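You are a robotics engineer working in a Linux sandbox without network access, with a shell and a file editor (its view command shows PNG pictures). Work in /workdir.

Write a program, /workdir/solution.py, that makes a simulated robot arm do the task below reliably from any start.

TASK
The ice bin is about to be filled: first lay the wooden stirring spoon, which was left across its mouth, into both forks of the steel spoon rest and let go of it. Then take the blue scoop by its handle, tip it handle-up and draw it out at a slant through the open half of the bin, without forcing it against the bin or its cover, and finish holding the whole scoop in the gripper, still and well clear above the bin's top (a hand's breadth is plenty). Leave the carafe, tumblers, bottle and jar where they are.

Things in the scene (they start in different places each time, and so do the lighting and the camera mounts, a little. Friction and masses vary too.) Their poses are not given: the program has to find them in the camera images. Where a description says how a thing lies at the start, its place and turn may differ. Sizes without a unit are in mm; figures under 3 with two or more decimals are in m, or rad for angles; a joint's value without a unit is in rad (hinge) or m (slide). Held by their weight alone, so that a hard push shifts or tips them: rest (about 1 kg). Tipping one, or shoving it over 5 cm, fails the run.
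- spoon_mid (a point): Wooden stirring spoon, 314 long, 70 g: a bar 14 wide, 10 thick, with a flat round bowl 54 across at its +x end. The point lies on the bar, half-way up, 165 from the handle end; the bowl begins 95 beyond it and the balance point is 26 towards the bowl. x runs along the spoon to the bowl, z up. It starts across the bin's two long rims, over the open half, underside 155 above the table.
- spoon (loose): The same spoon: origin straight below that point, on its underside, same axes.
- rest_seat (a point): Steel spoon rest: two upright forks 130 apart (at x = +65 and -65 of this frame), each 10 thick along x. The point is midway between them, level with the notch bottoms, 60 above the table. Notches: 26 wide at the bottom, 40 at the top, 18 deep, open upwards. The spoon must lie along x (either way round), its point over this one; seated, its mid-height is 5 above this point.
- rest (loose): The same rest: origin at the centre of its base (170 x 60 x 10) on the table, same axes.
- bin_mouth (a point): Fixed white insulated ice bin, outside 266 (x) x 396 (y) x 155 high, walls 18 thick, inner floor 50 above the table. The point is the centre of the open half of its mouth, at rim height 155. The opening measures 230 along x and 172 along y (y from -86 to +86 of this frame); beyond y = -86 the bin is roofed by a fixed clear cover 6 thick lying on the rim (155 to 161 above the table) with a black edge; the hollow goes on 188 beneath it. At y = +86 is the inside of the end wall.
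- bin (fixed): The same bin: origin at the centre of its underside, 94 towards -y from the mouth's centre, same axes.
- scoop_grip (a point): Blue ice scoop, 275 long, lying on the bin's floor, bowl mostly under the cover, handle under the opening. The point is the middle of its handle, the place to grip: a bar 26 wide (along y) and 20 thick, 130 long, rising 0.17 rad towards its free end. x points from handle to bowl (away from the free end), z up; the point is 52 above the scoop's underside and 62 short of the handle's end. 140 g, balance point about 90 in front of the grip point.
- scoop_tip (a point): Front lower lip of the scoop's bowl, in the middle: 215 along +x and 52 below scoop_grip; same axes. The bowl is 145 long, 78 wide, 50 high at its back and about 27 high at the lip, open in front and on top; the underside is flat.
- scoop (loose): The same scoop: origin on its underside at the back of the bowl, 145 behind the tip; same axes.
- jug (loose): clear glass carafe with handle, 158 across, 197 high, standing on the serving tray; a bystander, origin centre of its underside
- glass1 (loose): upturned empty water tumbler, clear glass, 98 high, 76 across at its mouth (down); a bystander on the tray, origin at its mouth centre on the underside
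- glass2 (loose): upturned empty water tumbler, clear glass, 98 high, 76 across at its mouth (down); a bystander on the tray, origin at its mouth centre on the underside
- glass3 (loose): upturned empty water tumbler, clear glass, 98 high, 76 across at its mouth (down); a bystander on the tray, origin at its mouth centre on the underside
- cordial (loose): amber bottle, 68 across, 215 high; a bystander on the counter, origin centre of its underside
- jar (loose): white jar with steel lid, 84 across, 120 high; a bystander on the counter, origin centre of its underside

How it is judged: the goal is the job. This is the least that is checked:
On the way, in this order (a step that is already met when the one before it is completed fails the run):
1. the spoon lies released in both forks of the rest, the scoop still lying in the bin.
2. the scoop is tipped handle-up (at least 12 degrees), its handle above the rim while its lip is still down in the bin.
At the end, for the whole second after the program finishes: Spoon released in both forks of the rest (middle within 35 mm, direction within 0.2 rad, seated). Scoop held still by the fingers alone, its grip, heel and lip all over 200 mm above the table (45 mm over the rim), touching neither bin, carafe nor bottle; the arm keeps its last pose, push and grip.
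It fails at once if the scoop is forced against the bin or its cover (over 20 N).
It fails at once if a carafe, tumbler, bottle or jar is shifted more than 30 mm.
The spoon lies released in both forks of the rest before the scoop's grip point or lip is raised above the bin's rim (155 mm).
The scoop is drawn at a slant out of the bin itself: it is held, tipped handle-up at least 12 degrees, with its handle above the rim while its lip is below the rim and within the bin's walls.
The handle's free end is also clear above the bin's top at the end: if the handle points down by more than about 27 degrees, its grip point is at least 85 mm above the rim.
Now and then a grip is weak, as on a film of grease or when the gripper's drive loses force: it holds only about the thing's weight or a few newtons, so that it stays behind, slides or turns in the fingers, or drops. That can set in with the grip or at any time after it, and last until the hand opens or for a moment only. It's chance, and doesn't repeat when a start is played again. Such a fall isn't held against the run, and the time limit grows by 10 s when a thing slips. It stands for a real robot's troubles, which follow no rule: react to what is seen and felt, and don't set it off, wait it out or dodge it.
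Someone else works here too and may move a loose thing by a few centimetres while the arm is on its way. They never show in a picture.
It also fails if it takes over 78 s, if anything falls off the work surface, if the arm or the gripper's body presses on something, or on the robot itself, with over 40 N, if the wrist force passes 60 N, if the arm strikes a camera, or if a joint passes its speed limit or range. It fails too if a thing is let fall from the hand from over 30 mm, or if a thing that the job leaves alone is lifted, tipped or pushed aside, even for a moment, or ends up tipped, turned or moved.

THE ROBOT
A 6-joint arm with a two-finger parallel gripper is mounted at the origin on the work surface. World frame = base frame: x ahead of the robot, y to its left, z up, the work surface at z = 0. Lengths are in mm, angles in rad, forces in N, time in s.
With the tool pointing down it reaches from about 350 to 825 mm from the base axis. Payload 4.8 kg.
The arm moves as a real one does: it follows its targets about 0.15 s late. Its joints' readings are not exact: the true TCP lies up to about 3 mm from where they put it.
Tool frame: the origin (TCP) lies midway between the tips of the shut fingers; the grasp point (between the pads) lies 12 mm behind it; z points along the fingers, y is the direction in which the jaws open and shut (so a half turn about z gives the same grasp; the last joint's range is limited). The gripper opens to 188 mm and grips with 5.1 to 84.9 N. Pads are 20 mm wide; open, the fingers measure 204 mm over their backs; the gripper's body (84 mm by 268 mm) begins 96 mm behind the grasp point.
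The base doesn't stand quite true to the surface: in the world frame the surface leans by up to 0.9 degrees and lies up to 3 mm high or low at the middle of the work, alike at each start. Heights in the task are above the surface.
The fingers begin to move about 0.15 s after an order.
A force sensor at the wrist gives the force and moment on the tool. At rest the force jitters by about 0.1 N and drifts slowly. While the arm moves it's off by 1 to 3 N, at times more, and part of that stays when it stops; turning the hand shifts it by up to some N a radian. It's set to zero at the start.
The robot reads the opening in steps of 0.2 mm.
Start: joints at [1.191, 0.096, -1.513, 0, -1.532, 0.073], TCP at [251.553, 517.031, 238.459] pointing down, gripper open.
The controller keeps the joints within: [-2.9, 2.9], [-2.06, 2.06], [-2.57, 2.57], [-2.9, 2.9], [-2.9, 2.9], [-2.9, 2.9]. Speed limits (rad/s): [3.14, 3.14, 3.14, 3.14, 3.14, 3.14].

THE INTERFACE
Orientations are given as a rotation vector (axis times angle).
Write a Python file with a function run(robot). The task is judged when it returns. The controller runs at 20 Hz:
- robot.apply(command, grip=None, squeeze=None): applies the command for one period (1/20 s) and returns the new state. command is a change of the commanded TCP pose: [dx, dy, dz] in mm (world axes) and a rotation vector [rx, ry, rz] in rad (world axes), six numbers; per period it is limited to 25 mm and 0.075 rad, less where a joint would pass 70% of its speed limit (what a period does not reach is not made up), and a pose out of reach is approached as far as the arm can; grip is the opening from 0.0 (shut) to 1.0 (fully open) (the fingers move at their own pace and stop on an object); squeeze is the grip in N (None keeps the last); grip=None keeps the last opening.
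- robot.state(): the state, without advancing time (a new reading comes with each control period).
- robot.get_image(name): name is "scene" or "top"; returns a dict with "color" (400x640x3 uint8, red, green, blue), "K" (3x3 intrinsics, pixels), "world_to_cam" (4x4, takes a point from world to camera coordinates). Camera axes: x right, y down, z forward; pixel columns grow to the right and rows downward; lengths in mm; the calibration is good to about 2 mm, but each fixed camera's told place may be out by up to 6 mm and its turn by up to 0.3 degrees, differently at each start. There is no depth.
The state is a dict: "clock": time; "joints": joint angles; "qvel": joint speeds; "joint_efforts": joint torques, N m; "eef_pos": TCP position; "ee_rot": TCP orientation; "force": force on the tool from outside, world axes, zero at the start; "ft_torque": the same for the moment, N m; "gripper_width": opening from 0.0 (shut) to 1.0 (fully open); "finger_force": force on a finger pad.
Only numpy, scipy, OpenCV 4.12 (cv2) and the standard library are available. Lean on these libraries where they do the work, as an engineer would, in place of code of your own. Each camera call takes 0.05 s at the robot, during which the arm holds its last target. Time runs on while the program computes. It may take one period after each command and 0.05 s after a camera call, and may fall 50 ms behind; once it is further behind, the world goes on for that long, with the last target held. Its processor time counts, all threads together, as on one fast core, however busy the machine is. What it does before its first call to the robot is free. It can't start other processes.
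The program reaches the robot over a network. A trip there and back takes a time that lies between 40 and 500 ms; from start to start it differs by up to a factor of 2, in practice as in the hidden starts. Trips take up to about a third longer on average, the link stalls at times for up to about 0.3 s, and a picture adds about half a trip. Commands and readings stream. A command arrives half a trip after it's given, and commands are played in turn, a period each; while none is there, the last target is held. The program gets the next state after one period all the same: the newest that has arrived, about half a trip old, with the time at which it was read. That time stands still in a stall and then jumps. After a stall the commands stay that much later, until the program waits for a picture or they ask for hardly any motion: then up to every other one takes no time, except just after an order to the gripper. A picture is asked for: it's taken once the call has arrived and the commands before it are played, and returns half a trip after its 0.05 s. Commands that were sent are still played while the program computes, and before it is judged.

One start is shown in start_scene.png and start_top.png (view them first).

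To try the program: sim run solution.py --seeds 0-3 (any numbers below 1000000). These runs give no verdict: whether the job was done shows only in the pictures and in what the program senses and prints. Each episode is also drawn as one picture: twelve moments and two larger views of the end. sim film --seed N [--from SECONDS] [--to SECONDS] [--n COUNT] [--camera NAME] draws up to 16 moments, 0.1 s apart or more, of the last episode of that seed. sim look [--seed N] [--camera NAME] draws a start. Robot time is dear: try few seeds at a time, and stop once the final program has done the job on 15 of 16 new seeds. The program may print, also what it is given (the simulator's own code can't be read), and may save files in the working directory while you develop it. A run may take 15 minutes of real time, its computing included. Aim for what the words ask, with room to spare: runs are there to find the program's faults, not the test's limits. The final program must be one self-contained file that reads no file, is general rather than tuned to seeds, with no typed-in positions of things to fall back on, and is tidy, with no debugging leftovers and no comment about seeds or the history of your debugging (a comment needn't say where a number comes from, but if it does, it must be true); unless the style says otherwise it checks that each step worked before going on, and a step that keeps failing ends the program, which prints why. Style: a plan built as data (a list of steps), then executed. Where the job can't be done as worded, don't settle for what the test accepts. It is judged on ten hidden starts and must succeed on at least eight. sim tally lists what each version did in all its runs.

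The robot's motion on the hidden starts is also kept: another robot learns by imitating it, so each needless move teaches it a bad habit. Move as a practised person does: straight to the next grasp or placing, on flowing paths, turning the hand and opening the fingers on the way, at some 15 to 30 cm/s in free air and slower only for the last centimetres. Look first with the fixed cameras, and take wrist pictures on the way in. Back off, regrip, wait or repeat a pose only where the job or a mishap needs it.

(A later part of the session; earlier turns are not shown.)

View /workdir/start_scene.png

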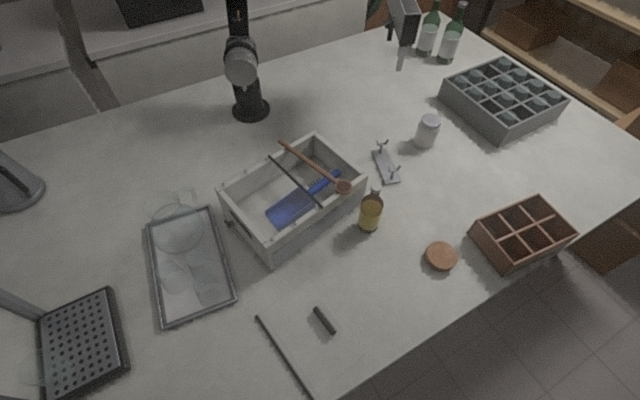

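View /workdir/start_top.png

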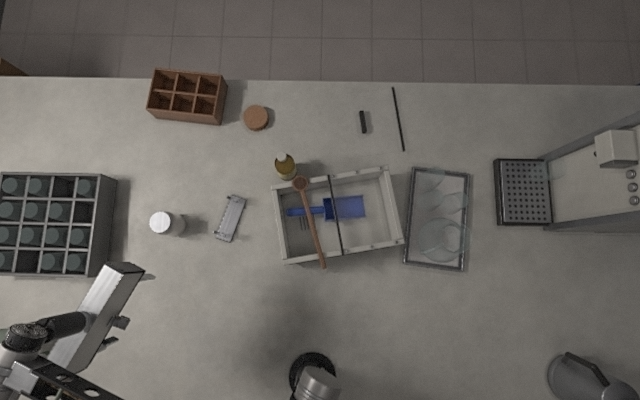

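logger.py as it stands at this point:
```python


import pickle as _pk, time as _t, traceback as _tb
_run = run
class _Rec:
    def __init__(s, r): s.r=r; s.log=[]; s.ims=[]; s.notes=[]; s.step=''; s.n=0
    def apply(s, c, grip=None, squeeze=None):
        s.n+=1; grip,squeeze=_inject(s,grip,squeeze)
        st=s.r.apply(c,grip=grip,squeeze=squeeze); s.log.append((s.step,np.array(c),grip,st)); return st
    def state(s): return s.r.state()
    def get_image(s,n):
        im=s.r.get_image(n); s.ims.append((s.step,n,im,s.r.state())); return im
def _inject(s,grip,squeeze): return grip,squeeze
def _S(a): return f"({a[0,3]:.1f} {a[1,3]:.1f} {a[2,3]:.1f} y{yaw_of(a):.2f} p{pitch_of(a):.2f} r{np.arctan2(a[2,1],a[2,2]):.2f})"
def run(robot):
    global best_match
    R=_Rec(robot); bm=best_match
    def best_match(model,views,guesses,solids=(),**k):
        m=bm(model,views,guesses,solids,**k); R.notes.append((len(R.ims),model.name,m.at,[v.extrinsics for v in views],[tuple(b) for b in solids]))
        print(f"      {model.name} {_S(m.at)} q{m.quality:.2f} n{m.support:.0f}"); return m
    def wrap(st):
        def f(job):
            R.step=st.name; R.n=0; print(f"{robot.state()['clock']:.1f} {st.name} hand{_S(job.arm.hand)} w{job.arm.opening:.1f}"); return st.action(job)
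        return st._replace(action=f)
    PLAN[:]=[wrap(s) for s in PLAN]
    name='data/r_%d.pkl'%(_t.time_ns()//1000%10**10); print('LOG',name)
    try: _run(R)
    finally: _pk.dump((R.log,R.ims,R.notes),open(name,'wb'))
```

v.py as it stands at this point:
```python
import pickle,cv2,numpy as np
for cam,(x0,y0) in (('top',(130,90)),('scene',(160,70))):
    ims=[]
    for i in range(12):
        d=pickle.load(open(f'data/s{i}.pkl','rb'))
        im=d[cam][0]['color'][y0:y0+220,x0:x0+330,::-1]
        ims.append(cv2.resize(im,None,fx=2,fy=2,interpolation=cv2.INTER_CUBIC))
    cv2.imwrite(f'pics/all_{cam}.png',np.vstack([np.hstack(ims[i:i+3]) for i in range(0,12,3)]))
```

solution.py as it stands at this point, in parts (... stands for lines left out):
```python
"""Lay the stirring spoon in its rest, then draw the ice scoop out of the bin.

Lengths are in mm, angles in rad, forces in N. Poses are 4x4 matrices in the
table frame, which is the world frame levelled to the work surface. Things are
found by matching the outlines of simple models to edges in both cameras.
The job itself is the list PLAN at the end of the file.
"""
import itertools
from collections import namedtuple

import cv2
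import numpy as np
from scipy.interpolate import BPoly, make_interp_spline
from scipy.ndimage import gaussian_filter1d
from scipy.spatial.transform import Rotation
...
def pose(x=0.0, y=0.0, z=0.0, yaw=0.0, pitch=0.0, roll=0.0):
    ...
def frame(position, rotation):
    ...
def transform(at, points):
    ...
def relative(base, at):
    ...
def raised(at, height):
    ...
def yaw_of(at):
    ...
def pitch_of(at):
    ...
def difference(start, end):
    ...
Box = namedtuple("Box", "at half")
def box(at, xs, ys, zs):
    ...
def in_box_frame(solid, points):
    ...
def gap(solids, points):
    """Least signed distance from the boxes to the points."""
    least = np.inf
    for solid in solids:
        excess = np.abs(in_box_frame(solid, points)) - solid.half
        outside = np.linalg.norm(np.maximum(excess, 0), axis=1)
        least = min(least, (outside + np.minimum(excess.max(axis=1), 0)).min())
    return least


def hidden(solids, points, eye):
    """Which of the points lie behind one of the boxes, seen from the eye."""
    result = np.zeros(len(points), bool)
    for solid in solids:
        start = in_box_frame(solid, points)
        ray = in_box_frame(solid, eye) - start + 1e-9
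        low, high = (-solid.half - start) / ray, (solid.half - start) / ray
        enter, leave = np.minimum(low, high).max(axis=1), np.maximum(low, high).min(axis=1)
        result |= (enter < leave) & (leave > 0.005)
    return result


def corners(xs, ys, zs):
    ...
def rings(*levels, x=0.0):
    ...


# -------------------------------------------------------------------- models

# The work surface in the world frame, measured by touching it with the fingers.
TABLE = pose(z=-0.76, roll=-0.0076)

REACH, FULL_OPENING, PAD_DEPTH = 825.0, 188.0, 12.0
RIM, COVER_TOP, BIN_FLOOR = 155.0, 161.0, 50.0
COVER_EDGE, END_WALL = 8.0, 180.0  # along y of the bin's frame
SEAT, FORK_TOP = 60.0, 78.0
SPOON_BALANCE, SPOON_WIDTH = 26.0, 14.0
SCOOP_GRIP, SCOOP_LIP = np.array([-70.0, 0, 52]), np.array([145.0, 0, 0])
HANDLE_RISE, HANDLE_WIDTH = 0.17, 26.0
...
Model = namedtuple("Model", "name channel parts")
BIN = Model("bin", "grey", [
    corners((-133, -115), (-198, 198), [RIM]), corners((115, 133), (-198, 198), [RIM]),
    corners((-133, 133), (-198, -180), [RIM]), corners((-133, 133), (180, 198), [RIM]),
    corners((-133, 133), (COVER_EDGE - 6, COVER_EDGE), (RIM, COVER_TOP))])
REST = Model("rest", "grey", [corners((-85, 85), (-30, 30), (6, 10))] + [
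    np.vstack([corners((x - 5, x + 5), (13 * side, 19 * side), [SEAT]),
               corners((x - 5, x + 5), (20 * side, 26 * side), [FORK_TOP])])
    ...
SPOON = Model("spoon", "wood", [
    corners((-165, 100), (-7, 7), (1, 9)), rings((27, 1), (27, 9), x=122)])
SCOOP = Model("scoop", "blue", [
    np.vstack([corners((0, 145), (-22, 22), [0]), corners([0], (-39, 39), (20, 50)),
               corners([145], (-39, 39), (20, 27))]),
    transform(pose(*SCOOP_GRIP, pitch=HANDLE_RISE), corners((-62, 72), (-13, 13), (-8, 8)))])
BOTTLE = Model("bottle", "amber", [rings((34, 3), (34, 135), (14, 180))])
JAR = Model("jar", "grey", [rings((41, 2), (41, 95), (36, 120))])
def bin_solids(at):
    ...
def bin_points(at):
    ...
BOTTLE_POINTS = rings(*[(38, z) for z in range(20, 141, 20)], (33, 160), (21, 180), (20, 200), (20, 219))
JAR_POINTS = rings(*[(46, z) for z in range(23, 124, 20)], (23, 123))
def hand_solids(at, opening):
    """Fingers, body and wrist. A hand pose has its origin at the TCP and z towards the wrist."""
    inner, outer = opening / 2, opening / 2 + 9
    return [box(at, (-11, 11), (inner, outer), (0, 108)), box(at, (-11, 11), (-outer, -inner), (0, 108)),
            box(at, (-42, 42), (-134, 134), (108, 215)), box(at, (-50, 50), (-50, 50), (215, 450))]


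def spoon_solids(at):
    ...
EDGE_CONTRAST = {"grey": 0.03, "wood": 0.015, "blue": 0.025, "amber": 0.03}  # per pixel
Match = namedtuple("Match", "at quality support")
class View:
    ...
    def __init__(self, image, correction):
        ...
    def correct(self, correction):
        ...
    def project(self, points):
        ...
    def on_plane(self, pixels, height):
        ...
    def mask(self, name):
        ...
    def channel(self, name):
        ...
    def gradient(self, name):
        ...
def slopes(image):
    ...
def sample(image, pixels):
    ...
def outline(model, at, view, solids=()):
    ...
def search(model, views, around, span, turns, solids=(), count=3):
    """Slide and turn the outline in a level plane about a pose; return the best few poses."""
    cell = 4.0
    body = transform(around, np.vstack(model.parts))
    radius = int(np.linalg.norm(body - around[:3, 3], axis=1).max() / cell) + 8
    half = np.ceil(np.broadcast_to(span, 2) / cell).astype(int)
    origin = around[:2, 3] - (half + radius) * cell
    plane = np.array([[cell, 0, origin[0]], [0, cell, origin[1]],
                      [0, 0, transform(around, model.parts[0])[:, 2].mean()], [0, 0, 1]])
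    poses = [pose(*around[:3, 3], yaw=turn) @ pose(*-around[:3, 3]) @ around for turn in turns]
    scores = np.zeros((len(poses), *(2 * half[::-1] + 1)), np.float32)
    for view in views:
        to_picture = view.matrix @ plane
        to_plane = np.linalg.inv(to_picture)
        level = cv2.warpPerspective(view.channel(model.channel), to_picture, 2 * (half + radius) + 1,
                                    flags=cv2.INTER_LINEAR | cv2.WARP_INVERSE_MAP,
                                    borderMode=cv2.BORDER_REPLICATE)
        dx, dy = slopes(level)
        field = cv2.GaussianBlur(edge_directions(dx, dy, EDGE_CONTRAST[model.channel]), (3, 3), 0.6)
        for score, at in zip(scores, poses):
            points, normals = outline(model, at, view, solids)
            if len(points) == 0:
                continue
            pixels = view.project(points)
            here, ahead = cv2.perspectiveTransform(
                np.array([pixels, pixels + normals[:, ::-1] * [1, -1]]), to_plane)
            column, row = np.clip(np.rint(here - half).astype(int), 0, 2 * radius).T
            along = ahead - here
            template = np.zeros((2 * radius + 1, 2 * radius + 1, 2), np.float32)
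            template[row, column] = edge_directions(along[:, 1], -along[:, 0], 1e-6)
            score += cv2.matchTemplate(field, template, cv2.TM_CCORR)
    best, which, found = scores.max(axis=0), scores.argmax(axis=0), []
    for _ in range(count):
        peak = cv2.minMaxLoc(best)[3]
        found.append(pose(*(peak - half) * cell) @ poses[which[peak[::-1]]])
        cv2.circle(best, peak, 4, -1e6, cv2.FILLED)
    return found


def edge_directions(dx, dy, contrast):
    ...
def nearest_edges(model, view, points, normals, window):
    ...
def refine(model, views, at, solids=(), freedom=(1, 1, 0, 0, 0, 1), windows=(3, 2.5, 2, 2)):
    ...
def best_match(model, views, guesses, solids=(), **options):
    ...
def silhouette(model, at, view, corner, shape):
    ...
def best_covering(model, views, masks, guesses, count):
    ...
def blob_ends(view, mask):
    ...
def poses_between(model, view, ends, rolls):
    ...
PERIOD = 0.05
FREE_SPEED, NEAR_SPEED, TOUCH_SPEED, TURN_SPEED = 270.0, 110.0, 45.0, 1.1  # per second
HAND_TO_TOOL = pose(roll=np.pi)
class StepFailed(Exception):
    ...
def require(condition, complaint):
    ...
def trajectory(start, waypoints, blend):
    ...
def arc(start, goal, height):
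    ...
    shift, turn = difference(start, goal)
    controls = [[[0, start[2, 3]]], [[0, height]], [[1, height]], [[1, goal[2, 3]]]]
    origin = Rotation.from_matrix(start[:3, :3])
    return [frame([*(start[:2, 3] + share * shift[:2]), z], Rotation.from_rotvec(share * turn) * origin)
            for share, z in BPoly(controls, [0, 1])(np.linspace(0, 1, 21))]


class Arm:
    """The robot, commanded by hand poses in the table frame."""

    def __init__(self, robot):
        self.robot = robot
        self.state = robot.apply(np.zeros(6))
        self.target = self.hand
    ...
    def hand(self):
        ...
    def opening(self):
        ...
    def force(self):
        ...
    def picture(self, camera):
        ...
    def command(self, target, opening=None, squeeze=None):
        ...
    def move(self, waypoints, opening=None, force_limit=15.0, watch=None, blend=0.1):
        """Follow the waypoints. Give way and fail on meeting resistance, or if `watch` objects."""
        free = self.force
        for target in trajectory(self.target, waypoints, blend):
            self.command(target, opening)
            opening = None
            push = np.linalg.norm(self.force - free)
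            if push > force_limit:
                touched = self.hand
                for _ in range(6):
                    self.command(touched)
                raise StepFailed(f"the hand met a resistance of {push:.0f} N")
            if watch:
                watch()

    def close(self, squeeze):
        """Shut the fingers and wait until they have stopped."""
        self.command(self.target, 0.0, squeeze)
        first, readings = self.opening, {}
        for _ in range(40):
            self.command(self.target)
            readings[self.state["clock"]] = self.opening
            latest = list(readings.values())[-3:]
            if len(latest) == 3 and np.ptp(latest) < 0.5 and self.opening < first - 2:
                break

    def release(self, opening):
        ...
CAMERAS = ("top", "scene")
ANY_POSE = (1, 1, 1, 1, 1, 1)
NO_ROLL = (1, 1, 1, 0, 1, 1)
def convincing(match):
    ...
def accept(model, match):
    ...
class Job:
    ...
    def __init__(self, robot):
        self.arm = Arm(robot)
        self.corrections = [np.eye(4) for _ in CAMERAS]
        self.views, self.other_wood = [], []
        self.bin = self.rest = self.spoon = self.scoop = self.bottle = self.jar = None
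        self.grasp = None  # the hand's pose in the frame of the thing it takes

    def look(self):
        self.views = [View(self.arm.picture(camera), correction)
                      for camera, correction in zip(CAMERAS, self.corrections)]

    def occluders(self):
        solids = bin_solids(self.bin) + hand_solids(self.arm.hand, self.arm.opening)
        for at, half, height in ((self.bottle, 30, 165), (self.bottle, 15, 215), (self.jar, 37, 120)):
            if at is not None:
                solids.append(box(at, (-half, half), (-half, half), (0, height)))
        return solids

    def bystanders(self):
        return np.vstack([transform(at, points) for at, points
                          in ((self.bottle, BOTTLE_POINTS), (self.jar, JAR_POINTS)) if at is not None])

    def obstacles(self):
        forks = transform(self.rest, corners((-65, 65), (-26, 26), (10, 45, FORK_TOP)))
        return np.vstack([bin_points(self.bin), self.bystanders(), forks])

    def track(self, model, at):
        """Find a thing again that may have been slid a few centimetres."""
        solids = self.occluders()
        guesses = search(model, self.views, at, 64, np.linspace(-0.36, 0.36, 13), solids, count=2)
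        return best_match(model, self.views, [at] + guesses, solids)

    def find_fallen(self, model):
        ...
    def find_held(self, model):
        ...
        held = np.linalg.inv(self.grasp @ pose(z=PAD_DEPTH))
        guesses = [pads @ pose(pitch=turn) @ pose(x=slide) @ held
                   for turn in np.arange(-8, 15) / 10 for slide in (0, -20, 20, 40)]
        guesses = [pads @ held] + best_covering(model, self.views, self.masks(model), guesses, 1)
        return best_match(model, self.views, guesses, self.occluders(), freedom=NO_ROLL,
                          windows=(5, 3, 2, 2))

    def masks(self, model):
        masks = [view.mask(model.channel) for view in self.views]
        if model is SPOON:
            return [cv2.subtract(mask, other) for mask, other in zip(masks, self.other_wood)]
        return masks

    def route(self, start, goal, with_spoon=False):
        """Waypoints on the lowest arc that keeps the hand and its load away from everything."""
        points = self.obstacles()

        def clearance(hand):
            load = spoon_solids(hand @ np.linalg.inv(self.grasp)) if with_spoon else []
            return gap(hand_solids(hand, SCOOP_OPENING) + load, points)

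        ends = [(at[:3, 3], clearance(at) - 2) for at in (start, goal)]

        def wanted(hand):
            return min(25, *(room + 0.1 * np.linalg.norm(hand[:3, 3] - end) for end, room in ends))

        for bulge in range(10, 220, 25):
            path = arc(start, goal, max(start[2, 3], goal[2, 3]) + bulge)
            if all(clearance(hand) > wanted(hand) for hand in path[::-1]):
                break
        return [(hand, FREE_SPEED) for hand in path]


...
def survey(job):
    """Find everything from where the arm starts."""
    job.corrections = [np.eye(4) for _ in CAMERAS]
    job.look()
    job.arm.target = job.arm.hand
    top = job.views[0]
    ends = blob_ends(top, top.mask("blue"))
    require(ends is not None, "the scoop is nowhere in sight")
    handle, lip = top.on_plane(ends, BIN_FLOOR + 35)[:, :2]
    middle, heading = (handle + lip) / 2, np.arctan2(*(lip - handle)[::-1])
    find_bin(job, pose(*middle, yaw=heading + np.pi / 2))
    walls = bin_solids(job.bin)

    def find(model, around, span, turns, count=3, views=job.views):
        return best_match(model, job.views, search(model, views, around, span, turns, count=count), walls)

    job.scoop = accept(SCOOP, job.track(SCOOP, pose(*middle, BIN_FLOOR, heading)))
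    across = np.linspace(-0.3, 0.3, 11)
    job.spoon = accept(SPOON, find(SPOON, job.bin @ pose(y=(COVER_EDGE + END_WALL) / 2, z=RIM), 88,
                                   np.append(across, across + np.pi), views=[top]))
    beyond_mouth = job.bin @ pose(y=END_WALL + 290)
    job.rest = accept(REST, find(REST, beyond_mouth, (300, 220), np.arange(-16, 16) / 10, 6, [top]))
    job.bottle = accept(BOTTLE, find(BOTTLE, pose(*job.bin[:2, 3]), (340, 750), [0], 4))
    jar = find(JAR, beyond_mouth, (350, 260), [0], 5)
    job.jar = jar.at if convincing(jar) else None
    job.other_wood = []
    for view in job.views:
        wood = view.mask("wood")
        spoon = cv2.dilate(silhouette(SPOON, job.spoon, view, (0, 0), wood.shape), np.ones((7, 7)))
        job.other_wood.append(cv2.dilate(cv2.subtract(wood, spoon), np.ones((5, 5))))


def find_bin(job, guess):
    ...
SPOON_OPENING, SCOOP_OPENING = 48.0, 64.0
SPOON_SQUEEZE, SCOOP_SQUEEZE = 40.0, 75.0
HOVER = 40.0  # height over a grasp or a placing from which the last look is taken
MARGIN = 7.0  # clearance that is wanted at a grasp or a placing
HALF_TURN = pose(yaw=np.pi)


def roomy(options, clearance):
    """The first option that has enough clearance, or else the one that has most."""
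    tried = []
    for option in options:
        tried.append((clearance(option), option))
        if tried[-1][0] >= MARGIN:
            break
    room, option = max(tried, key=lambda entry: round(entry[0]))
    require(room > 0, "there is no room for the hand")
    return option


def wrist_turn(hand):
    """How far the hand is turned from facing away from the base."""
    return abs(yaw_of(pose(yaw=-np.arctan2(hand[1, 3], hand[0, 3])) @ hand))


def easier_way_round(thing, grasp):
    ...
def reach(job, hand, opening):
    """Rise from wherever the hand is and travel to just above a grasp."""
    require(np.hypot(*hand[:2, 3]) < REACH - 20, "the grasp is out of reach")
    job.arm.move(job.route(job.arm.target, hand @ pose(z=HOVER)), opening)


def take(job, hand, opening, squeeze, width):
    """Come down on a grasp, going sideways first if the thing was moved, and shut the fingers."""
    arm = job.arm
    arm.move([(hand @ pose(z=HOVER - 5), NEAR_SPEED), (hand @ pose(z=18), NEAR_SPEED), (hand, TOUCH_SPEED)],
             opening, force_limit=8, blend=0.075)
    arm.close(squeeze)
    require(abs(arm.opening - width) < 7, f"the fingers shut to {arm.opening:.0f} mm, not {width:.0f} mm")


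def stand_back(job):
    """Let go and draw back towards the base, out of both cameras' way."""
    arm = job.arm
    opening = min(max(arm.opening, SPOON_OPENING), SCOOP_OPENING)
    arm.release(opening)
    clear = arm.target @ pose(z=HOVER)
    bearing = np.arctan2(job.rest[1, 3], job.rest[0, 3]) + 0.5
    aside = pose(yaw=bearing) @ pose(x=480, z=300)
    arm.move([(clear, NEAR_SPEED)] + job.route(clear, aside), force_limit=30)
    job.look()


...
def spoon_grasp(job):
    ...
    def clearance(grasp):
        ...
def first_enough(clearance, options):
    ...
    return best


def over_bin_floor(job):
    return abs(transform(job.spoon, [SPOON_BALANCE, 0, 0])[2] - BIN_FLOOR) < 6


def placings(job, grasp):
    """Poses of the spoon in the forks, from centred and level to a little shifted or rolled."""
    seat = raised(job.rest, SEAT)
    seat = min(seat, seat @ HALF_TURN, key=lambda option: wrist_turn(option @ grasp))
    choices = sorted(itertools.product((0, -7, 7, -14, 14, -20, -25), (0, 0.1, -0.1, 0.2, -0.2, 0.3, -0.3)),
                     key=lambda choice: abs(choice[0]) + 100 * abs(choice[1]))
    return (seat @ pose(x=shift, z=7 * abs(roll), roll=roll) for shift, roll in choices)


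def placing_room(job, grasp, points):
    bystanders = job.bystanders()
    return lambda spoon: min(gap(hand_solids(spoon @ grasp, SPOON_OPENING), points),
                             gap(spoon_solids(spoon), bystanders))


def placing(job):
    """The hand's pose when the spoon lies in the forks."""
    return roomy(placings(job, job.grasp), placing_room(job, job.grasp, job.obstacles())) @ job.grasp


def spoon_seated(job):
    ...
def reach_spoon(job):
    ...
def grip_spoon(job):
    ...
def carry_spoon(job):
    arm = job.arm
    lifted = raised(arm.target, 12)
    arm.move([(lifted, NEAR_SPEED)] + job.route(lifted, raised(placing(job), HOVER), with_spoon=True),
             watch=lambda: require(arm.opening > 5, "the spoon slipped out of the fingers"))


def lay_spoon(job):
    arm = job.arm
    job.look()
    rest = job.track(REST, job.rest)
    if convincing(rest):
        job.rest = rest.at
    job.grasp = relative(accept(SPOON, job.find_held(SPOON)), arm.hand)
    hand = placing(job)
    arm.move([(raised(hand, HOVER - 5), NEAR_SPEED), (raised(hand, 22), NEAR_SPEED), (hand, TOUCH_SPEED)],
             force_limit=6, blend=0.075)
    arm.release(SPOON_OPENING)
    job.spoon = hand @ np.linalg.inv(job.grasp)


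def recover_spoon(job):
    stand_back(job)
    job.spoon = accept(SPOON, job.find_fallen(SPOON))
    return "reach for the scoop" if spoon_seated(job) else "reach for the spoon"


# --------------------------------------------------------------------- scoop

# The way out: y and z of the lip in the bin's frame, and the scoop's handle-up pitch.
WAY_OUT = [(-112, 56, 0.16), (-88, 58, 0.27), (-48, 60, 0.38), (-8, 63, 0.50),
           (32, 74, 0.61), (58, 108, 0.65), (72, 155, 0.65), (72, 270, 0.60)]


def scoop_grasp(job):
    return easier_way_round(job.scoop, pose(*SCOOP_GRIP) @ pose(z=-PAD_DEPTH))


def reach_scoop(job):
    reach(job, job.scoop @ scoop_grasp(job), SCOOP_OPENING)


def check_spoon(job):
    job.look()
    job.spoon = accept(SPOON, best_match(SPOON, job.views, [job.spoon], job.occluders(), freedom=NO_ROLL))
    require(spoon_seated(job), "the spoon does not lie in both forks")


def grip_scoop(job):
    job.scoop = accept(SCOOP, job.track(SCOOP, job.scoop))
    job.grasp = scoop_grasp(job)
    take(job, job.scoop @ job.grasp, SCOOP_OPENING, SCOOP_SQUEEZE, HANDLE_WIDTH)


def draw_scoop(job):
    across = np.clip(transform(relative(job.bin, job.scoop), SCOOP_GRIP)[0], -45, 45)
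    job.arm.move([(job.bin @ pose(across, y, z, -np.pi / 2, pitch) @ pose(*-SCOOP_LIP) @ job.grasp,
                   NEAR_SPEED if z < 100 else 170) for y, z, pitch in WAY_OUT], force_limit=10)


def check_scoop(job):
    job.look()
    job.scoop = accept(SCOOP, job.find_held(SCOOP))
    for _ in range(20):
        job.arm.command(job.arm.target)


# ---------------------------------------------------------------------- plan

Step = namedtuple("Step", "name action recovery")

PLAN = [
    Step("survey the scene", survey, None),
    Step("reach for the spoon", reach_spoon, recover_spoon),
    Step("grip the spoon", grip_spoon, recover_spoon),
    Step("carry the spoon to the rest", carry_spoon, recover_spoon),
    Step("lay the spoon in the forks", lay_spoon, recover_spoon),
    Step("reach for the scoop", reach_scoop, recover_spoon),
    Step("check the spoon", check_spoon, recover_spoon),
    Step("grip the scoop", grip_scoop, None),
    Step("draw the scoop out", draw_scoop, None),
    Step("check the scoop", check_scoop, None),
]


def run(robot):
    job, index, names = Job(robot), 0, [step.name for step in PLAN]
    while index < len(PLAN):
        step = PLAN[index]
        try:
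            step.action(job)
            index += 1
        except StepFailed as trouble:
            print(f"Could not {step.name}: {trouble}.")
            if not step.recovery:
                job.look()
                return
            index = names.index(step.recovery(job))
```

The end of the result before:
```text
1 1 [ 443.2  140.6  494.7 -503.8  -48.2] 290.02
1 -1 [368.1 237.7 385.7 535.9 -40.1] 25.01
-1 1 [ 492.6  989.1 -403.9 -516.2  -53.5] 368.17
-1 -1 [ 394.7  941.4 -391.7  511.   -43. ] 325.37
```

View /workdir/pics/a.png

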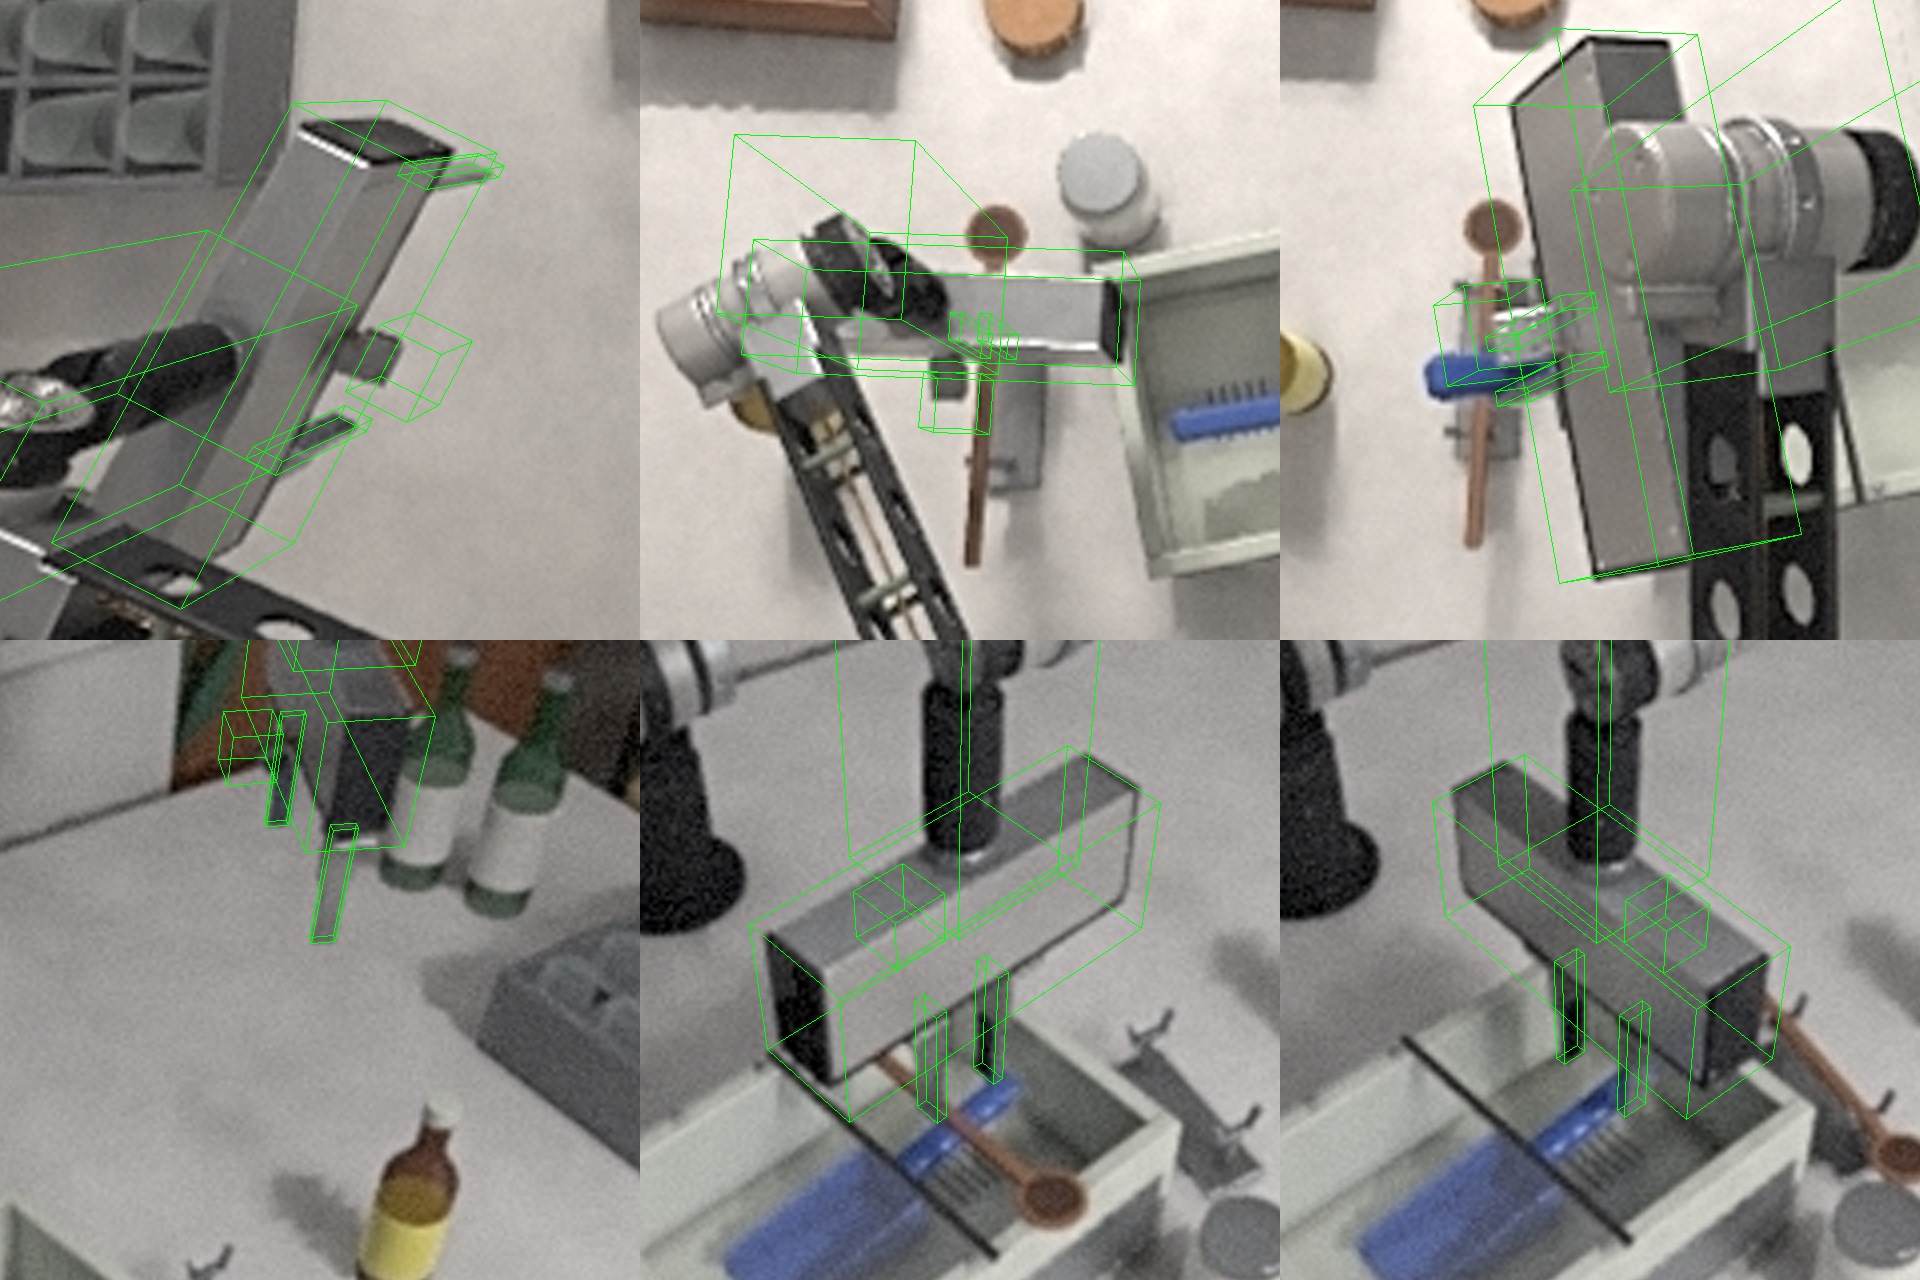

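```bash
cd /workdir; cat > ed.py <<'E'
def edit(f,*pairs):
    s=open(f).read()
    for p in pairs:
        if len(p)==2:
            assert s.count(p[0])==1,(f,p[0],s.count(p[0])); s=s.replace(*p)
        else:
            a=s.index(p[0]); b=s.index(p[1],a+1) if p[1] else len(s); s=s[:a]+p[2]+s[b:]
    open(f,'w').write(s)
E
python3 - <<'E'
from ed import edit
edit('p1.py',
('''    """Fingers, body and wrist. A hand pose''','''    """Fingers, body, bracket and wrist. A hand pose'''),
('''box(at, (-50, 50), (-50, 50), (215, 450))]
''','''box(at, (-62, -42), (-18, 18), (108, 155)),
            box(at, (-30, 30), (-30, 30), (215, WRIST))]


def arm_solids(joints):
    """The forearm and the wrist's housing, roughly: enough to tell what they hide."""
    elbow = pose(z=SHOULDER, yaw=joints[0], pitch=joints[1]) @ pose(z=UPPER_ARM, pitch=-joints[2])
    return [box(elbow, (-35, 35), (-35, 45), (0, FOREARM)),
            box(elbow, (-42, 42), (-80, 80), (FOREARM - 50, FOREARM + 35))]
'''),
("REACH, FULL_OPENING,","SHOULDER, UPPER_ARM, FOREARM, WRIST = 238.0, 386.0, 536.0, 368.0  # fitted to joint readings\nREACH, FULL_OPENING,"),
('''        for score, at in zip(scores, poses):
            points, normals = outline(model, at, view, solids)
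            if len(points) == 0:
                continue
''','''        for solid in solids:
            vertices = transform(solid.at, corners(*np.outer(solid.half, (-1, 1))))
            if vertices[:, 2].max() > height + 3:
                vertices[:, 2] = np.maximum(vertices[:, 2], height)
                shadow = cv2.perspectiveTransform(view.project(vertices)[None], to_plane)
                cv2.fillConvexPoly(field, cv2.convexHull(shadow.astype(np.int32)), (0, 0))
        for score, at in zip(scores, poses):
            points, normals = outline(model, at, view)
'''),
('''    plane = np.array([[cell, 0, origin[0]], [0, cell, origin[1]],
                      [0, 0, transform(around, model.parts[0])[:, 2].mean()], [0, 0, 1]])
''','''    height = transform(around, model.parts[0])[:, 2].mean()
    plane = np.array([[cell, 0, origin[0]], [0, cell, origin[1]], [0, 0, height], [0, 0, 1]])
'''),
("cv2.circle(best, peak, 4,","cv2.circle(best, peak, 2,"))
edit('p2.py',
('''        free = self.force
''','''        require(all(within_reach(at) for at, _ in waypoints), "the way leads out of the arm's reach")
        free = self.force
'''),
('''class Arm:''','''def within_reach(hand):
    """Whether the elbow stays clearly bent."""
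    return np.linalg.norm(transform(hand, [0, 0, WRIST]) - [0, 0, SHOULDER]) < UPPER_ARM + FOREARM - 40


class Arm:'''),
('''    def close(self''','''    def settle(self, tolerance):
        """Let the arm, which lags its target, come this close to it."""
        for _ in range(12):
            if np.linalg.norm(difference(self.hand, self.target)[0]) < tolerance:
                break
            self.command(self.target)

    def close(self'''))
edit('p3.py',
('''    def look(self):
''','''    def look(self):
        self.arm.settle(12)
'''),
("        for at, half, height in","        solids += arm_solids(self.arm.state[\"joints\"])\n        for at, half, height in"),
("    def track(","    def masks(",'''    def track(self, model, at, solids=()):
        """Find a thing again that may have been slid a few centimetres."""
        solids = self.occluders() + list(solids)
        guesses = search(model, self.views, at, 64, np.linspace(-0.36, 0.36, 13), solids)
        return best_match(model, self.views, [at] + guesses, solids)

    def find_fallen(self, model):
        """Find the spoon or the scoop by its colour, however it lies."""
        masks, solids = self.masks(model), self.occluders()
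        rolls, freedom = ([0], NO_ROLL) if model is SPOON else (np.arange(4) * np.pi / 2, ANY_POSE)
        guesses = []
        for view, mask in zip(self.views, masks):
            ends = blob_ends(view, mask)
            if ends is not None:
                poses = [at for pair in (ends, ends[::-1]) for at in poses_between(model, view, pair, rolls)]
                guesses += best_covering(model, self.views, masks, poses, 4)
        if not guesses:
            return Match(None, 0.0, 0.0)
        match = best_match(model, self.views, guesses, solids, freedom=freedom, windows=(7, 5, 4, 3, 2, 2))
        for level in (0, BIN_FLOOR, RIM, COVER_TOP):
            if abs(match.at[2, 3] - level) < 5.5 and match.at[2, 2] > np.cos(0.07):
                return refine(model, self.views, pose(*match.at[:2, 3], level, yaw_of(match.at)), solids)
        return match

    def find_held(self, model):
        """Find a thing between the fingers: as it was gripped, unless it has clearly turned or slid."""
        pads = self.arm.hand @ pose(z=PAD_DEPTH)
        held = np.linalg.inv(self.grasp @ pose(z=PAD_DEPTH))
        solids = self.occluders()
        firm = best_match(model, self.views, [pads @ held], solids)
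        guesses = [pads @ pose(pitch=turn) @ pose(x=slide) @ held
                   for turn in np.arange(-14, 15) / 10 for slide in (0, -25, 25, -50, 50)]
        guesses = [firm.at] + best_covering(model, self.views, self.masks(model), guesses, 2)
        slipped = best_match(model, self.views, guesses, solids, freedom=NO_ROLL, windows=(5, 3, 2, 2))
        return slipped if slipped.support > 1.25 * firm.support else firm

'''),
("        return [(hand, FREE_SPEED) for hand in path]",
"""        return [(hand, min(FREE_SPEED, NEAR_SPEED + 4 * np.linalg.norm(hand[:3, 3] - goal[:3, 3])))
                for hand in path]"""),
("    def find(model, around","    job.other_wood = []",'''    def find_upright(model):
        tiles = [beyond_mouth @ pose(x, y) for x in (-170, 170) for y in (-140, 140)]
        return best_match(model, job.views, [search(model, job.views, tile, 185, [0], count=1)[0]
                                             for tile in tiles], walls)

    job.scoop = accept(SCOOP, job.track(SCOOP, pose(*middle, BIN_FLOOR, heading)))
    across = np.linspace(-0.3, 0.3, 11)
    guesses = search(SPOON, [top], mouth, 88, np.append(across, across + np.pi))
    job.spoon = accept(SPOON, best_match(SPOON, job.views, guesses))
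    job.bottle = accept(BOTTLE, find_upright(BOTTLE))
    jar = find_upright(JAR)
    job.jar = jar.at if convincing(jar) else None
    whole_bin = [box(job.bin, (-138, 138), (-203, 203), (0, RIM))]
    guesses = search(REST, [top], beyond_mouth, (300, 220), np.arange(-16, 16) / 10, whole_bin, count=6)
    job.rest = accept(REST, best_match(REST, job.views, guesses, job.occluders()))
'''),
("    walls = bin_solids(job.bin)\n","""    walls = bin_solids(job.bin)
    mouth = job.bin @ pose(y=(COVER_EDGE + END_WALL) / 2, z=RIM)
    beyond_mouth = job.bin @ pose(y=END_WALL + 270)
"""),
("    job.corrections = [np.eye(4) for _ in CAMERAS]\n    job.look()","    job.corrections = [np.eye(4) for _ in CAMERAS]\n    job.look()"),
("def roomy(","def wrist_turn",'''def roomiest(options, clearance):
    """The first option with enough clearance, or else the one with most, and that clearance."""
    tried = []
    for option in options:
        tried.append((option, clearance(option)))
        if tried[-1][1] >= MARGIN:
            return tried[-1]
    return max(tried, key=lambda entry: round(entry[1]))


def choose(options, clearance):
    option, room = roomiest(options, clearance)
    require(room > 0, "there is no room for the hand")
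    return option


'''),
('''    require(np.hypot(*hand[:2, 3]) < REACH - 20, "the grasp is out of reach")
''',''),
("def stand_back(","def placings(",'''def holding(job, width):
    return abs(job.arm.opening - width) < 7 and job.arm.state["finger_force"] > 0.2


def let_go_and_find(job, model, opening):
    """Open, lift the fingers clear and look; if the arm hides too much, swing it aside and look again."""
    arm = job.arm
    arm.release(opening)
    arm.move([(arm.target @ pose(z=HOVER), NEAR_SPEED)], force_limit=25)
    job.look()
    match = job.find_fallen(model)
    if match.quality < 0.7 or match.support < 110:
        aside = pose(yaw=np.arctan2(job.rest[1, 3], job.rest[0, 3]) + 0.5) @ pose(x=500, z=290)
        arm.move(job.route(arm.target, aside), force_limit=25)
        job.look()
        match = job.find_fallen(model)
    return accept(model, match)


# --------------------------------------------------------------------- spoon

def spoon_grasp(job):
    """A grasp near the balance point, leaning only as far as room here and at the rest demands."""
    points = job.obstacles()
    floor = BIN_FLOOR if in_bin(job, job.spoon[:3, 3]) else 0.0

    def grasp(pitch, roll, along):
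        above_floor = transform(job.spoon, [SPOON_BALANCE + along, 0, 5])[2] - floor
        depth = min(9, above_floor - 2 - 10 * abs(pitch) - 20 * abs(roll))
        at = pose(SPOON_BALANCE + along, 0, 5, roll=roll) @ pose(pitch=pitch) @ pose(z=-max(depth, -1))
        return easier_way_round(job.spoon, at)

    def clearance(option):
        here = gap(hand_solids(job.spoon @ option, SPOON_OPENING), points)
        return here if here < 2 else min(here, roomiest(placings(job, option), placing_room(job, option))[1])

    choices = sorted(itertools.product((0, 0.25, -0.25, 0.5, -0.5), (0, 0.2, -0.2, 0.4, -0.4), (0, -25, -50)),
                     key=lambda choice: abs(choice[0]) + 2 * abs(choice[1]) + abs(choice[2]) / 60)
    return choose(itertools.starmap(grasp, choices), clearance)


'''),
("def placing_room(job, grasp, points):\n    bystanders = job.bystanders()","def placing_room(job, grasp):\n    points, bystanders = job.obstacles(), job.bystanders()"),
("roomy(placings(job, job.grasp), placing_room(job, job.grasp, job.obstacles()))","choose(placings(job, job.grasp), placing_room(job, job.grasp))"),
("def wrist_turn(hand):",'''def in_bin(job, point):
    x, y, z = transform(np.linalg.inv(job.bin), point)
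    return abs(x) < 120 and abs(y) < END_WALL + 5 and z < RIM - 10


def wrist_turn(hand):'''),
("    require(abs(arm.opening - width) < 7, f\"the fingers shut to {arm.opening:.0f} mm, not {width:.0f} mm\")",
 "    require(holding(job, width), f\"the fingers have no hold at an opening of {arm.opening:.0f} mm\")"),
("def lay_spoon(",None,'''def lay_spoon(job):
    """Line the spoon up with the forks as both are seen now, lower it and let go."""
    arm = job.arm
    job.look()
    require(holding(job, SPOON_WIDTH), "the spoon slipped out of the fingers")
    spoon = job.find_held(SPOON)
    if convincing(spoon):
        job.grasp = relative(spoon.at, arm.hand)
    job.rest = accept(REST, job.track(REST, job.rest, spoon_solids(arm.hand @ np.linalg.inv(job.grasp))))
    hand = placing(job)
    try:
        arm.move([(raised(hand, HOVER - 5), NEAR_SPEED), (raised(hand, 22), NEAR_SPEED), (hand, TOUCH_SPEED)],
                 force_limit=6, blend=0.075)
    except StepFailed:
        require(arm.hand[2, 3] < hand[2, 3] + 7, "the spoon caught above the notches")
    arm.release(SPOON_OPENING)
    job.spoon = hand @ np.linalg.inv(job.grasp)


def check_spoon(job):
    job.look()
    job.spoon = accept(SPOON, best_match(SPOON, job.views, [job.spoon], job.occluders(), freedom=NO_ROLL))
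    require(spoon_seated(job), "the spoon does not lie in both forks")


def recover_spoon(job):
    arm = job.arm
    if holding(job, SPOON_WIDTH):
        arm.move([(raised(arm.target, max(260 - arm.target[2, 3], 10)), FREE_SPEED)], force_limit=25)
        job.look()
        job.rest = accept(REST, job.track(REST, job.rest))
        return carry_spoon
    job.spoon = let_go_and_find(job, SPOON, SPOON_OPENING)
    rest = job.track(REST, job.rest, spoon_solids(job.spoon))
    if convincing(rest):
        job.rest = rest.at
    return reach_scoop if spoon_seated(job) else reach_spoon


# --------------------------------------------------------------------- scoop

# The way out: y and z of the lip in the bin's frame, and the scoop's handle-up pitch.
WAY_OUT = [(-112, 58, 0.16), (-88, 59, 0.27), (-48, 61, 0.38), (-8, 64, 0.50),
           (30, 76, 0.60), (52, 110, 0.63), (60, 155, 0.63), (50, 265, 0.63)]
CLEAR_HEIGHT = RIM + 75  # least height of any part of the scoop at the end


def scoop_grasp(job):
    """A grasp across the handle's middle, with the hand as upright as the room allows."""
    points = job.obstacles()
    handle = pose(*SCOOP_GRIP, pitch=HANDLE_RISE)
    handle = max((handle @ pose(roll=roll) for roll in np.arange(4) * np.pi / 2),
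                 key=lambda option: (job.scoop @ option)[2, 2])
    upright = np.clip(-pitch_of(job.scoop @ handle), -1.0, 1.0)
    choices = sorted(itertools.product((0, 15, -15, 30, -30, 42, -42), (0, 0.2, -0.2, 0.4, -0.4)),
                     key=lambda choice: abs(choice[0]) + 100 * abs(choice[1]))
    return choose((easier_way_round(job.scoop, handle @ pose(x=along, pitch=upright + lean) @ pose(z=-PAD_DEPTH))
                   for along, lean in choices),
                  lambda grasp: gap(hand_solids(job.scoop @ grasp, SCOOP_OPENING), points))


def scoop_bottom(at):
    return transform(at, np.vstack(SCOOP.parts))[:, 2].min()


def lip_frame(scoop):
    """The lower edge of the scoop's mouth, with the scoop's direction, whichever side is up."""
    mouth = transform(scoop, SCOOP_LIP + [0, 0, 14])
    drop = 14 + 25 * abs(scoop[2, 1])
    return pose(*mouth, yaw_of(scoop), pitch_of(scoop)) @ pose(z=-drop)


def reach_scoop(job):
    reach(job, job.scoop @ scoop_grasp(job), SCOOP_OPENING)


def grip_scoop(job):
    job.scoop = accept(SCOOP, job.track(SCOOP, job.scoop))
    job.grasp = scoop_grasp(job)
    take(job, job.scoop @ job.grasp, SCOOP_OPENING, SCOOP_SQUEEZE, HANDLE_WIDTH)


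def draw_scoop(job):
    """Tip the scoop about its lip, draw it from under the cover at a slant and lift it clear."""
    arm = job.arm
    lip = relative(job.bin, lip_frame(job.scoop))
    hold = relative(job.bin @ lip, arm.target)
    (lip_x, lip_y, lip_z), skew = lip[:3, 3], yaw_of(pose(yaw=np.pi / 2) @ lip)
    waypoints = [(raised(arm.target, 6), TOUCH_SPEED)]
    if in_bin(job, (job.bin @ lip)[:3, 3]) and abs(skew) < 1.2:
        skew = np.clip(skew, -0.15, 0.15)
        across = np.clip(lip_x, -48 + 70 * skew, 48 + 70 * skew)
        for y, z, pitch in WAY_OUT:
            if y > lip_y - 20 or z > RIM:
                at = pose(across, max(y, lip_y), max(z, lip_z + 6), skew - np.pi / 2, max(pitch, pitch_of(lip)))
                waypoints.append((job.bin @ at @ hold, NEAR_SPEED if z < 100 else 180))
    else:
        waypoints.append((raised(arm.target, WAY_OUT[-1][1] - scoop_bottom(job.scoop)), NEAR_SPEED))
    arm.move(waypoints, force_limit=11,
             watch=lambda: require(arm.opening > 10, "the scoop slipped out of the fingers"))


def see_held_scoop(job):
    job.look()
    require(holding(job, HANDLE_WIDTH), "the scoop slipped out of the fingers")
    job.scoop = accept(SCOOP, job.find_held(SCOOP))
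    before, job.grasp = job.grasp, relative(job.scoop, job.arm.hand)
    shift, turn = difference(before, job.grasp)
    return np.linalg.norm(shift) + 100 * np.linalg.norm(turn)


def check_scoop(job):
    """The scoop must hang clear of the bin. If it has moved in the fingers, it must have stopped."""
    arm = job.arm
    tolerance = 22
    for _ in range(4):
        moved = see_held_scoop(job)
        lacking = CLEAR_HEIGHT - scoop_bottom(job.scoop)
        if lacking > 0:
            arm.move([(raised(arm.target, lacking + 15), NEAR_SPEED)], force_limit=11)
        elif moved < tolerance:
            return
        tolerance = 6
    raise StepFailed("the scoop keeps slipping in the fingers")


def set_scoop_down(job):
    """Lower the lip to the bin's floor, then the handle until the floor or the rim bears it."""
    arm = job.arm
    see_held_scoop(job)
    lip = relative(job.bin, lip_frame(job.scoop))
    hold = relative(job.bin @ lip, arm.hand)
    x, y, z = lip[:3, 3]
    y = 55 if z > RIM - 40 else y
    resting = np.interp(y, (-96, -95, -40, 20, 55, 100), (0, 0.18, 0.24, 0.35, 0.45, 0.7))
    stations = [(z, pitch_of(lip), NEAR_SPEED), (BIN_FLOOR + 3, pitch_of(lip), NEAR_SPEED),
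                (BIN_FLOOR + 2, resting, 2 * TOUCH_SPEED)]
    with contextlib.suppress(StepFailed):  # resistance means that it is down
        arm.move([(job.bin @ pose(x, y, height, yaw_of(lip), pitch) @ hold, speed)
                  for height, pitch, speed in stations], force_limit=8)


def recover_scoop(job):
    if holding(job, HANDLE_WIDTH):
        set_scoop_down(job)
    job.scoop = let_go_and_find(job, SCOOP, SCOOP_OPENING)
    return reach_scoop


# ---------------------------------------------------------------------- plan

# An action raises StepFailed if its check fails. The step's recovery then sorts
# things out and returns the action at which the plan is taken up again.
Step = namedtuple("Step", "name action recovery")

PLAN = [
    Step("survey the scene", survey, lambda job: survey),
    Step("reach for the spoon", reach_spoon, recover_spoon),
    Step("grip the spoon", grip_spoon, recover_spoon),
    Step("carry the spoon to the rest", carry_spoon, recover_spoon),
    Step("lay the spoon in the forks", lay_spoon, recover_spoon),
    Step("reach for the scoop", reach_scoop, recover_scoop),
    Step("confirm that the spoon is seated", check_spoon, recover_spoon),
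    Step("grip the scoop", grip_scoop, recover_scoop),
    Step("draw the scoop out", draw_scoop, recover_scoop),
    Step("confirm that the scoop is held clear", check_scoop, recover_scoop),
]
MAX_FAILURES = 4


def run(robot):
    job, failures = Job(robot), Counter()
    actions = [step.action for step in PLAN]
    index, recovering = 0, False
    while index < len(PLAN):
        step = PLAN[index]
        try:
            if recovering:
                index, recovering = actions.index(step.recovery(job)), False
            else:
                step.action(job)
                index += 1
        except StepFailed as trouble:
            print(f"Could not {step.name}: {trouble}.")
            failures[step.name] += 1
            if failures[step.name] == MAX_FAILURES:
                print(f"Giving up: that step has failed {MAX_FAILURES} times.")
                return
            recovering = True
    print("Done: the spoon lies in its rest and the scoop is held clear of the bin.")
'''))
edit('p1.py',("import itertools\nfrom collections import namedtuple","import contextlib\nimport itertools\nfrom collections import Counter, namedtuple"))
edit('logger.py',("        return st._replace(action=f)","        globals()[st.action.__name__]=f\n        return st._replace(action=f)"))
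E
cat p1.py p2.py p3.py > solution.py
cat > off.py <<'E'
from solution import *
import pickle,time
class Fake:
    def __init__(s,d): s.d=d
    def apply(s,*a,**k): return s.d['state']
    def state(s): return s.d['state']
    def get_image(s,n): return s.d[n][1]
def S(a): return "None" if a is None else f"({a[0,3]:.0f} {a[1,3]:.0f} {a[2,3]:.0f} y{yaw_of(a):.2f} p{pitch_of(a):.2f} r{np.arctan2(a[2,1],a[2,2]):.2f})"
if __name__=='__main__':
  for i in range(12):
    j=Job(Fake(pickle.load(open(f'data/s{i}.pkl','rb')))); t=[time.process_time()]; survey(j); t.append(time.process_time())
    j.grasp=spoon_grasp(j); t.append(time.process_time()); h=placing(j); r=j.route(raised(j.spoon@j.grasp,12),raised(h,40),True); t.append(time.process_time())
    a=j.find_fallen(SPOON); t.append(time.process_time()); b=j.find_fallen(SCOOP); t.append(time.process_time())
    print(i,'rest',S(j.rest)[:18],'bot',S(j.bottle)[:8],'jar',S(j.jar)[:8],'g',S(j.grasp),'pl',S(relative(j.rest,h@np.linalg.inv(j.grasp))),'top',round(max(w[0][2,3] for w in r)),'sg',S(scoop_grasp(j)),np.diff(t).round(2))
    print('     ',S(relative(j.spoon,a.at)),round(a.quality,2),S(relative(j.scoop,b.at)),round(b.quality,2))
E
OPENBLAS_NUM_THREADS=1 python3 off.py
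```

```text
0 rest (549 262 0 y-0.05  bot (542 447 jar (733 168 g (26 0 -4 y0.00 p-0.00 r0.00) pl (0 0 60 y-0.00 p-0.00 r0.00) top 220 sg (-70 0 40 y0.00 p0.00 r0.00) [0.51 0.   0.03 0.22 0.55]
      (-5 0 0 y0.00 p-0.00 r0.00) 0.92 (-2 -4 -5 y-0.00 p0.04 r-0.08) 0.71
1 rest (457 362 0 y-0.34  bot (660 279 jar (518 563 g (26 0 -4 y0.00 p-0.00 r0.00) pl (0 0 60 y-0.00 p-0.00 r0.00) top 294 sg (-70 0 40 y3.14 p-0.00 r0.00) [0.46 0.   0.04 0.2  0.55]
      (-1 0 0 y0.00 p-0.00 r0.00) 0.86 (-1 3 1 y-0.02 p0.03 r0.07) 0.75
2 rest (394 211 0 y0.12 p bot (667 179 jar (475 539 g (26 0 -4 y0.00 p-0.00 r0.00) pl (0 0 60 y-0.00 p-0.00 r0.00) top 202 sg (-70 0 40 y3.14 p-0.00 r0.00) [0.46 0.   0.03 0.2  0.6 ]
      (-4 -0 0 y-0.00 p-0.00 r0.00) 0.83 (-3 -4 -1 y0.00 p0.07 r-0.09) 0.68
3 rest (543 318 0 y0.22 p bot (773 121 jar (539 484 g (26 0 -4 y0.00 p-0.00 r0.00) pl (-0 -0 60 y0.00 p-0.00 r0.00) top 184 sg (-70 0 40 y3.14 p-0.00 r0.00) [0.49 0.   0.03 0.23 0.59]
      (-5 0 0 y-0.00 p-0.00 r0.00) 0.84 (-4 -3 -2 y-0.01 p0.06 r-0.05) 0.7
4 rest (480 289 0 y-0.13  bot (752 190 jar (519 535 g (26 0 -4 y0.00 p-0.00 r0.00) pl (0 0 60 y0.00 p-0.00 r0.00) top 202 sg (-70 0 40 y3.14 p-0.00 r0.00) [0.46 0.   0.03 0.2  0.55]
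      (-3 0 0 y0.00 p-0.00 r0.00) 0.75 (-3 -6 -1 y0.02 p0.06 r-0.15) 0.65
5 rest (410 319 0 y0.34 p bot (541 422 jar (801 217 g (26 0 -4 y0.00 p-0.00 r0.00) pl (-20 -0 60 y-0.00 p-0.00 r0.00) top 184 sg (-70 0 40 y3.14 p-0.00 r0.00) [0.45 0.01 0.04 0.22 0.53]
      (0 -1 0 y-0.00 p-0.00 r0.00) 0.82 (-1 -7 -2 y0.00 p0.07 r-0.16) 0.77
6 rest (466 301 0 y0.27 p bot (575 414 jar (794 218 g (26 0 -4 y0.00 p-0.00 r0.00) pl (0 0 60 y0.00 p-0.00 r0.00) top 184 sg (-70 0 40 y3.14 p-0.00 r0.00) [0.53 0.   0.03 0.26 0.54]
      (-1 -0 0 y0.00 p-0.00 r0.00) 0.82 (-2 5 1 y-0.02 p0.03 r0.12) 0.57
7 rest (407 278 0 y0.06 p bot (722 194 jar (521 488 g (26 0 -4 y0.00 p-0.00 r0.00) pl (0 0 60 y0.00 p-0.00 r0.00) top 202 sg (-70 0 40 y3.14 p-0.00 r0.00) [0.47 0.   0.03 0.2  0.53]
      (-4 0 0 y0.00 p-0.00 r0.00) 0.89 (-1 -5 -0 y0.01 p0.06 r-0.12) 0.75
8 rest (473 292 0 y-0.09  bot (476 480 jar (773 182 g (26 0 -4 y0.00 p-0.00 r0.00) pl (0 0 60 y-0.00 p-0.00 r0.00) top 202 sg (-70 0 40 y3.14 p-0.00 r0.00) [0.49 0.   0.03 0.2  0.55]
      (-3 -1 -0 y-0.00 p-0.00 r0.00) 0.83 (-2 4 1 y-0.01 p0.04 r0.09) 0.63
9 rest (365 397 0 y0.31 p bot (508 481 jar (740 179 g (26 0 -4 y0.00 p-0.00 r0.00) pl (-25 0 60 y-0.00 p-0.00 r0.00) top 239 sg (-70 0 40 y0.00 p0.00 r0.00) [0.5  0.01 0.05 0.22 0.53]
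      (0 -0 -0 y0.00 p-0.00 r0.00) 0.81 (-2 0 0 y-0.00 p-0.00 r0.00) 0.65
10 rest (461 274 0 y0.41 p bot (724 212 jar (522 553 g (26 0 -4 y0.00 p-0.00 r0.00) pl (0 0 60 y-0.00 p-0.00 r0.00) top 184 sg (-70 0 40 y3.14 p-0.00 r0.00) [0.45 0.   0.03 0.2  0.54]
      (-0 0 0 y0.00 p-0.00 r0.00) 0.76 (-1 -8 -2 y0.02 p0.06 r-0.20) 0.66
11 rest (545 355 0 y0.31 p bot (673 203 jar (478 522 g (26 0 -4 y0.00 p-0.00 r0.00) pl (0 0 60 y-0.00 p-0.00 r0.00) top 257 sg (-70 0 40 y3.14 p-0.00 r0.00) [0.49 0.   0.04 0.2  0.57]
      (-2 0 0 y0.00 p-0.00 r0.00) 0.91 (-1 -5 -2 y0.01 p0.07 r-0.12) 0.77
```

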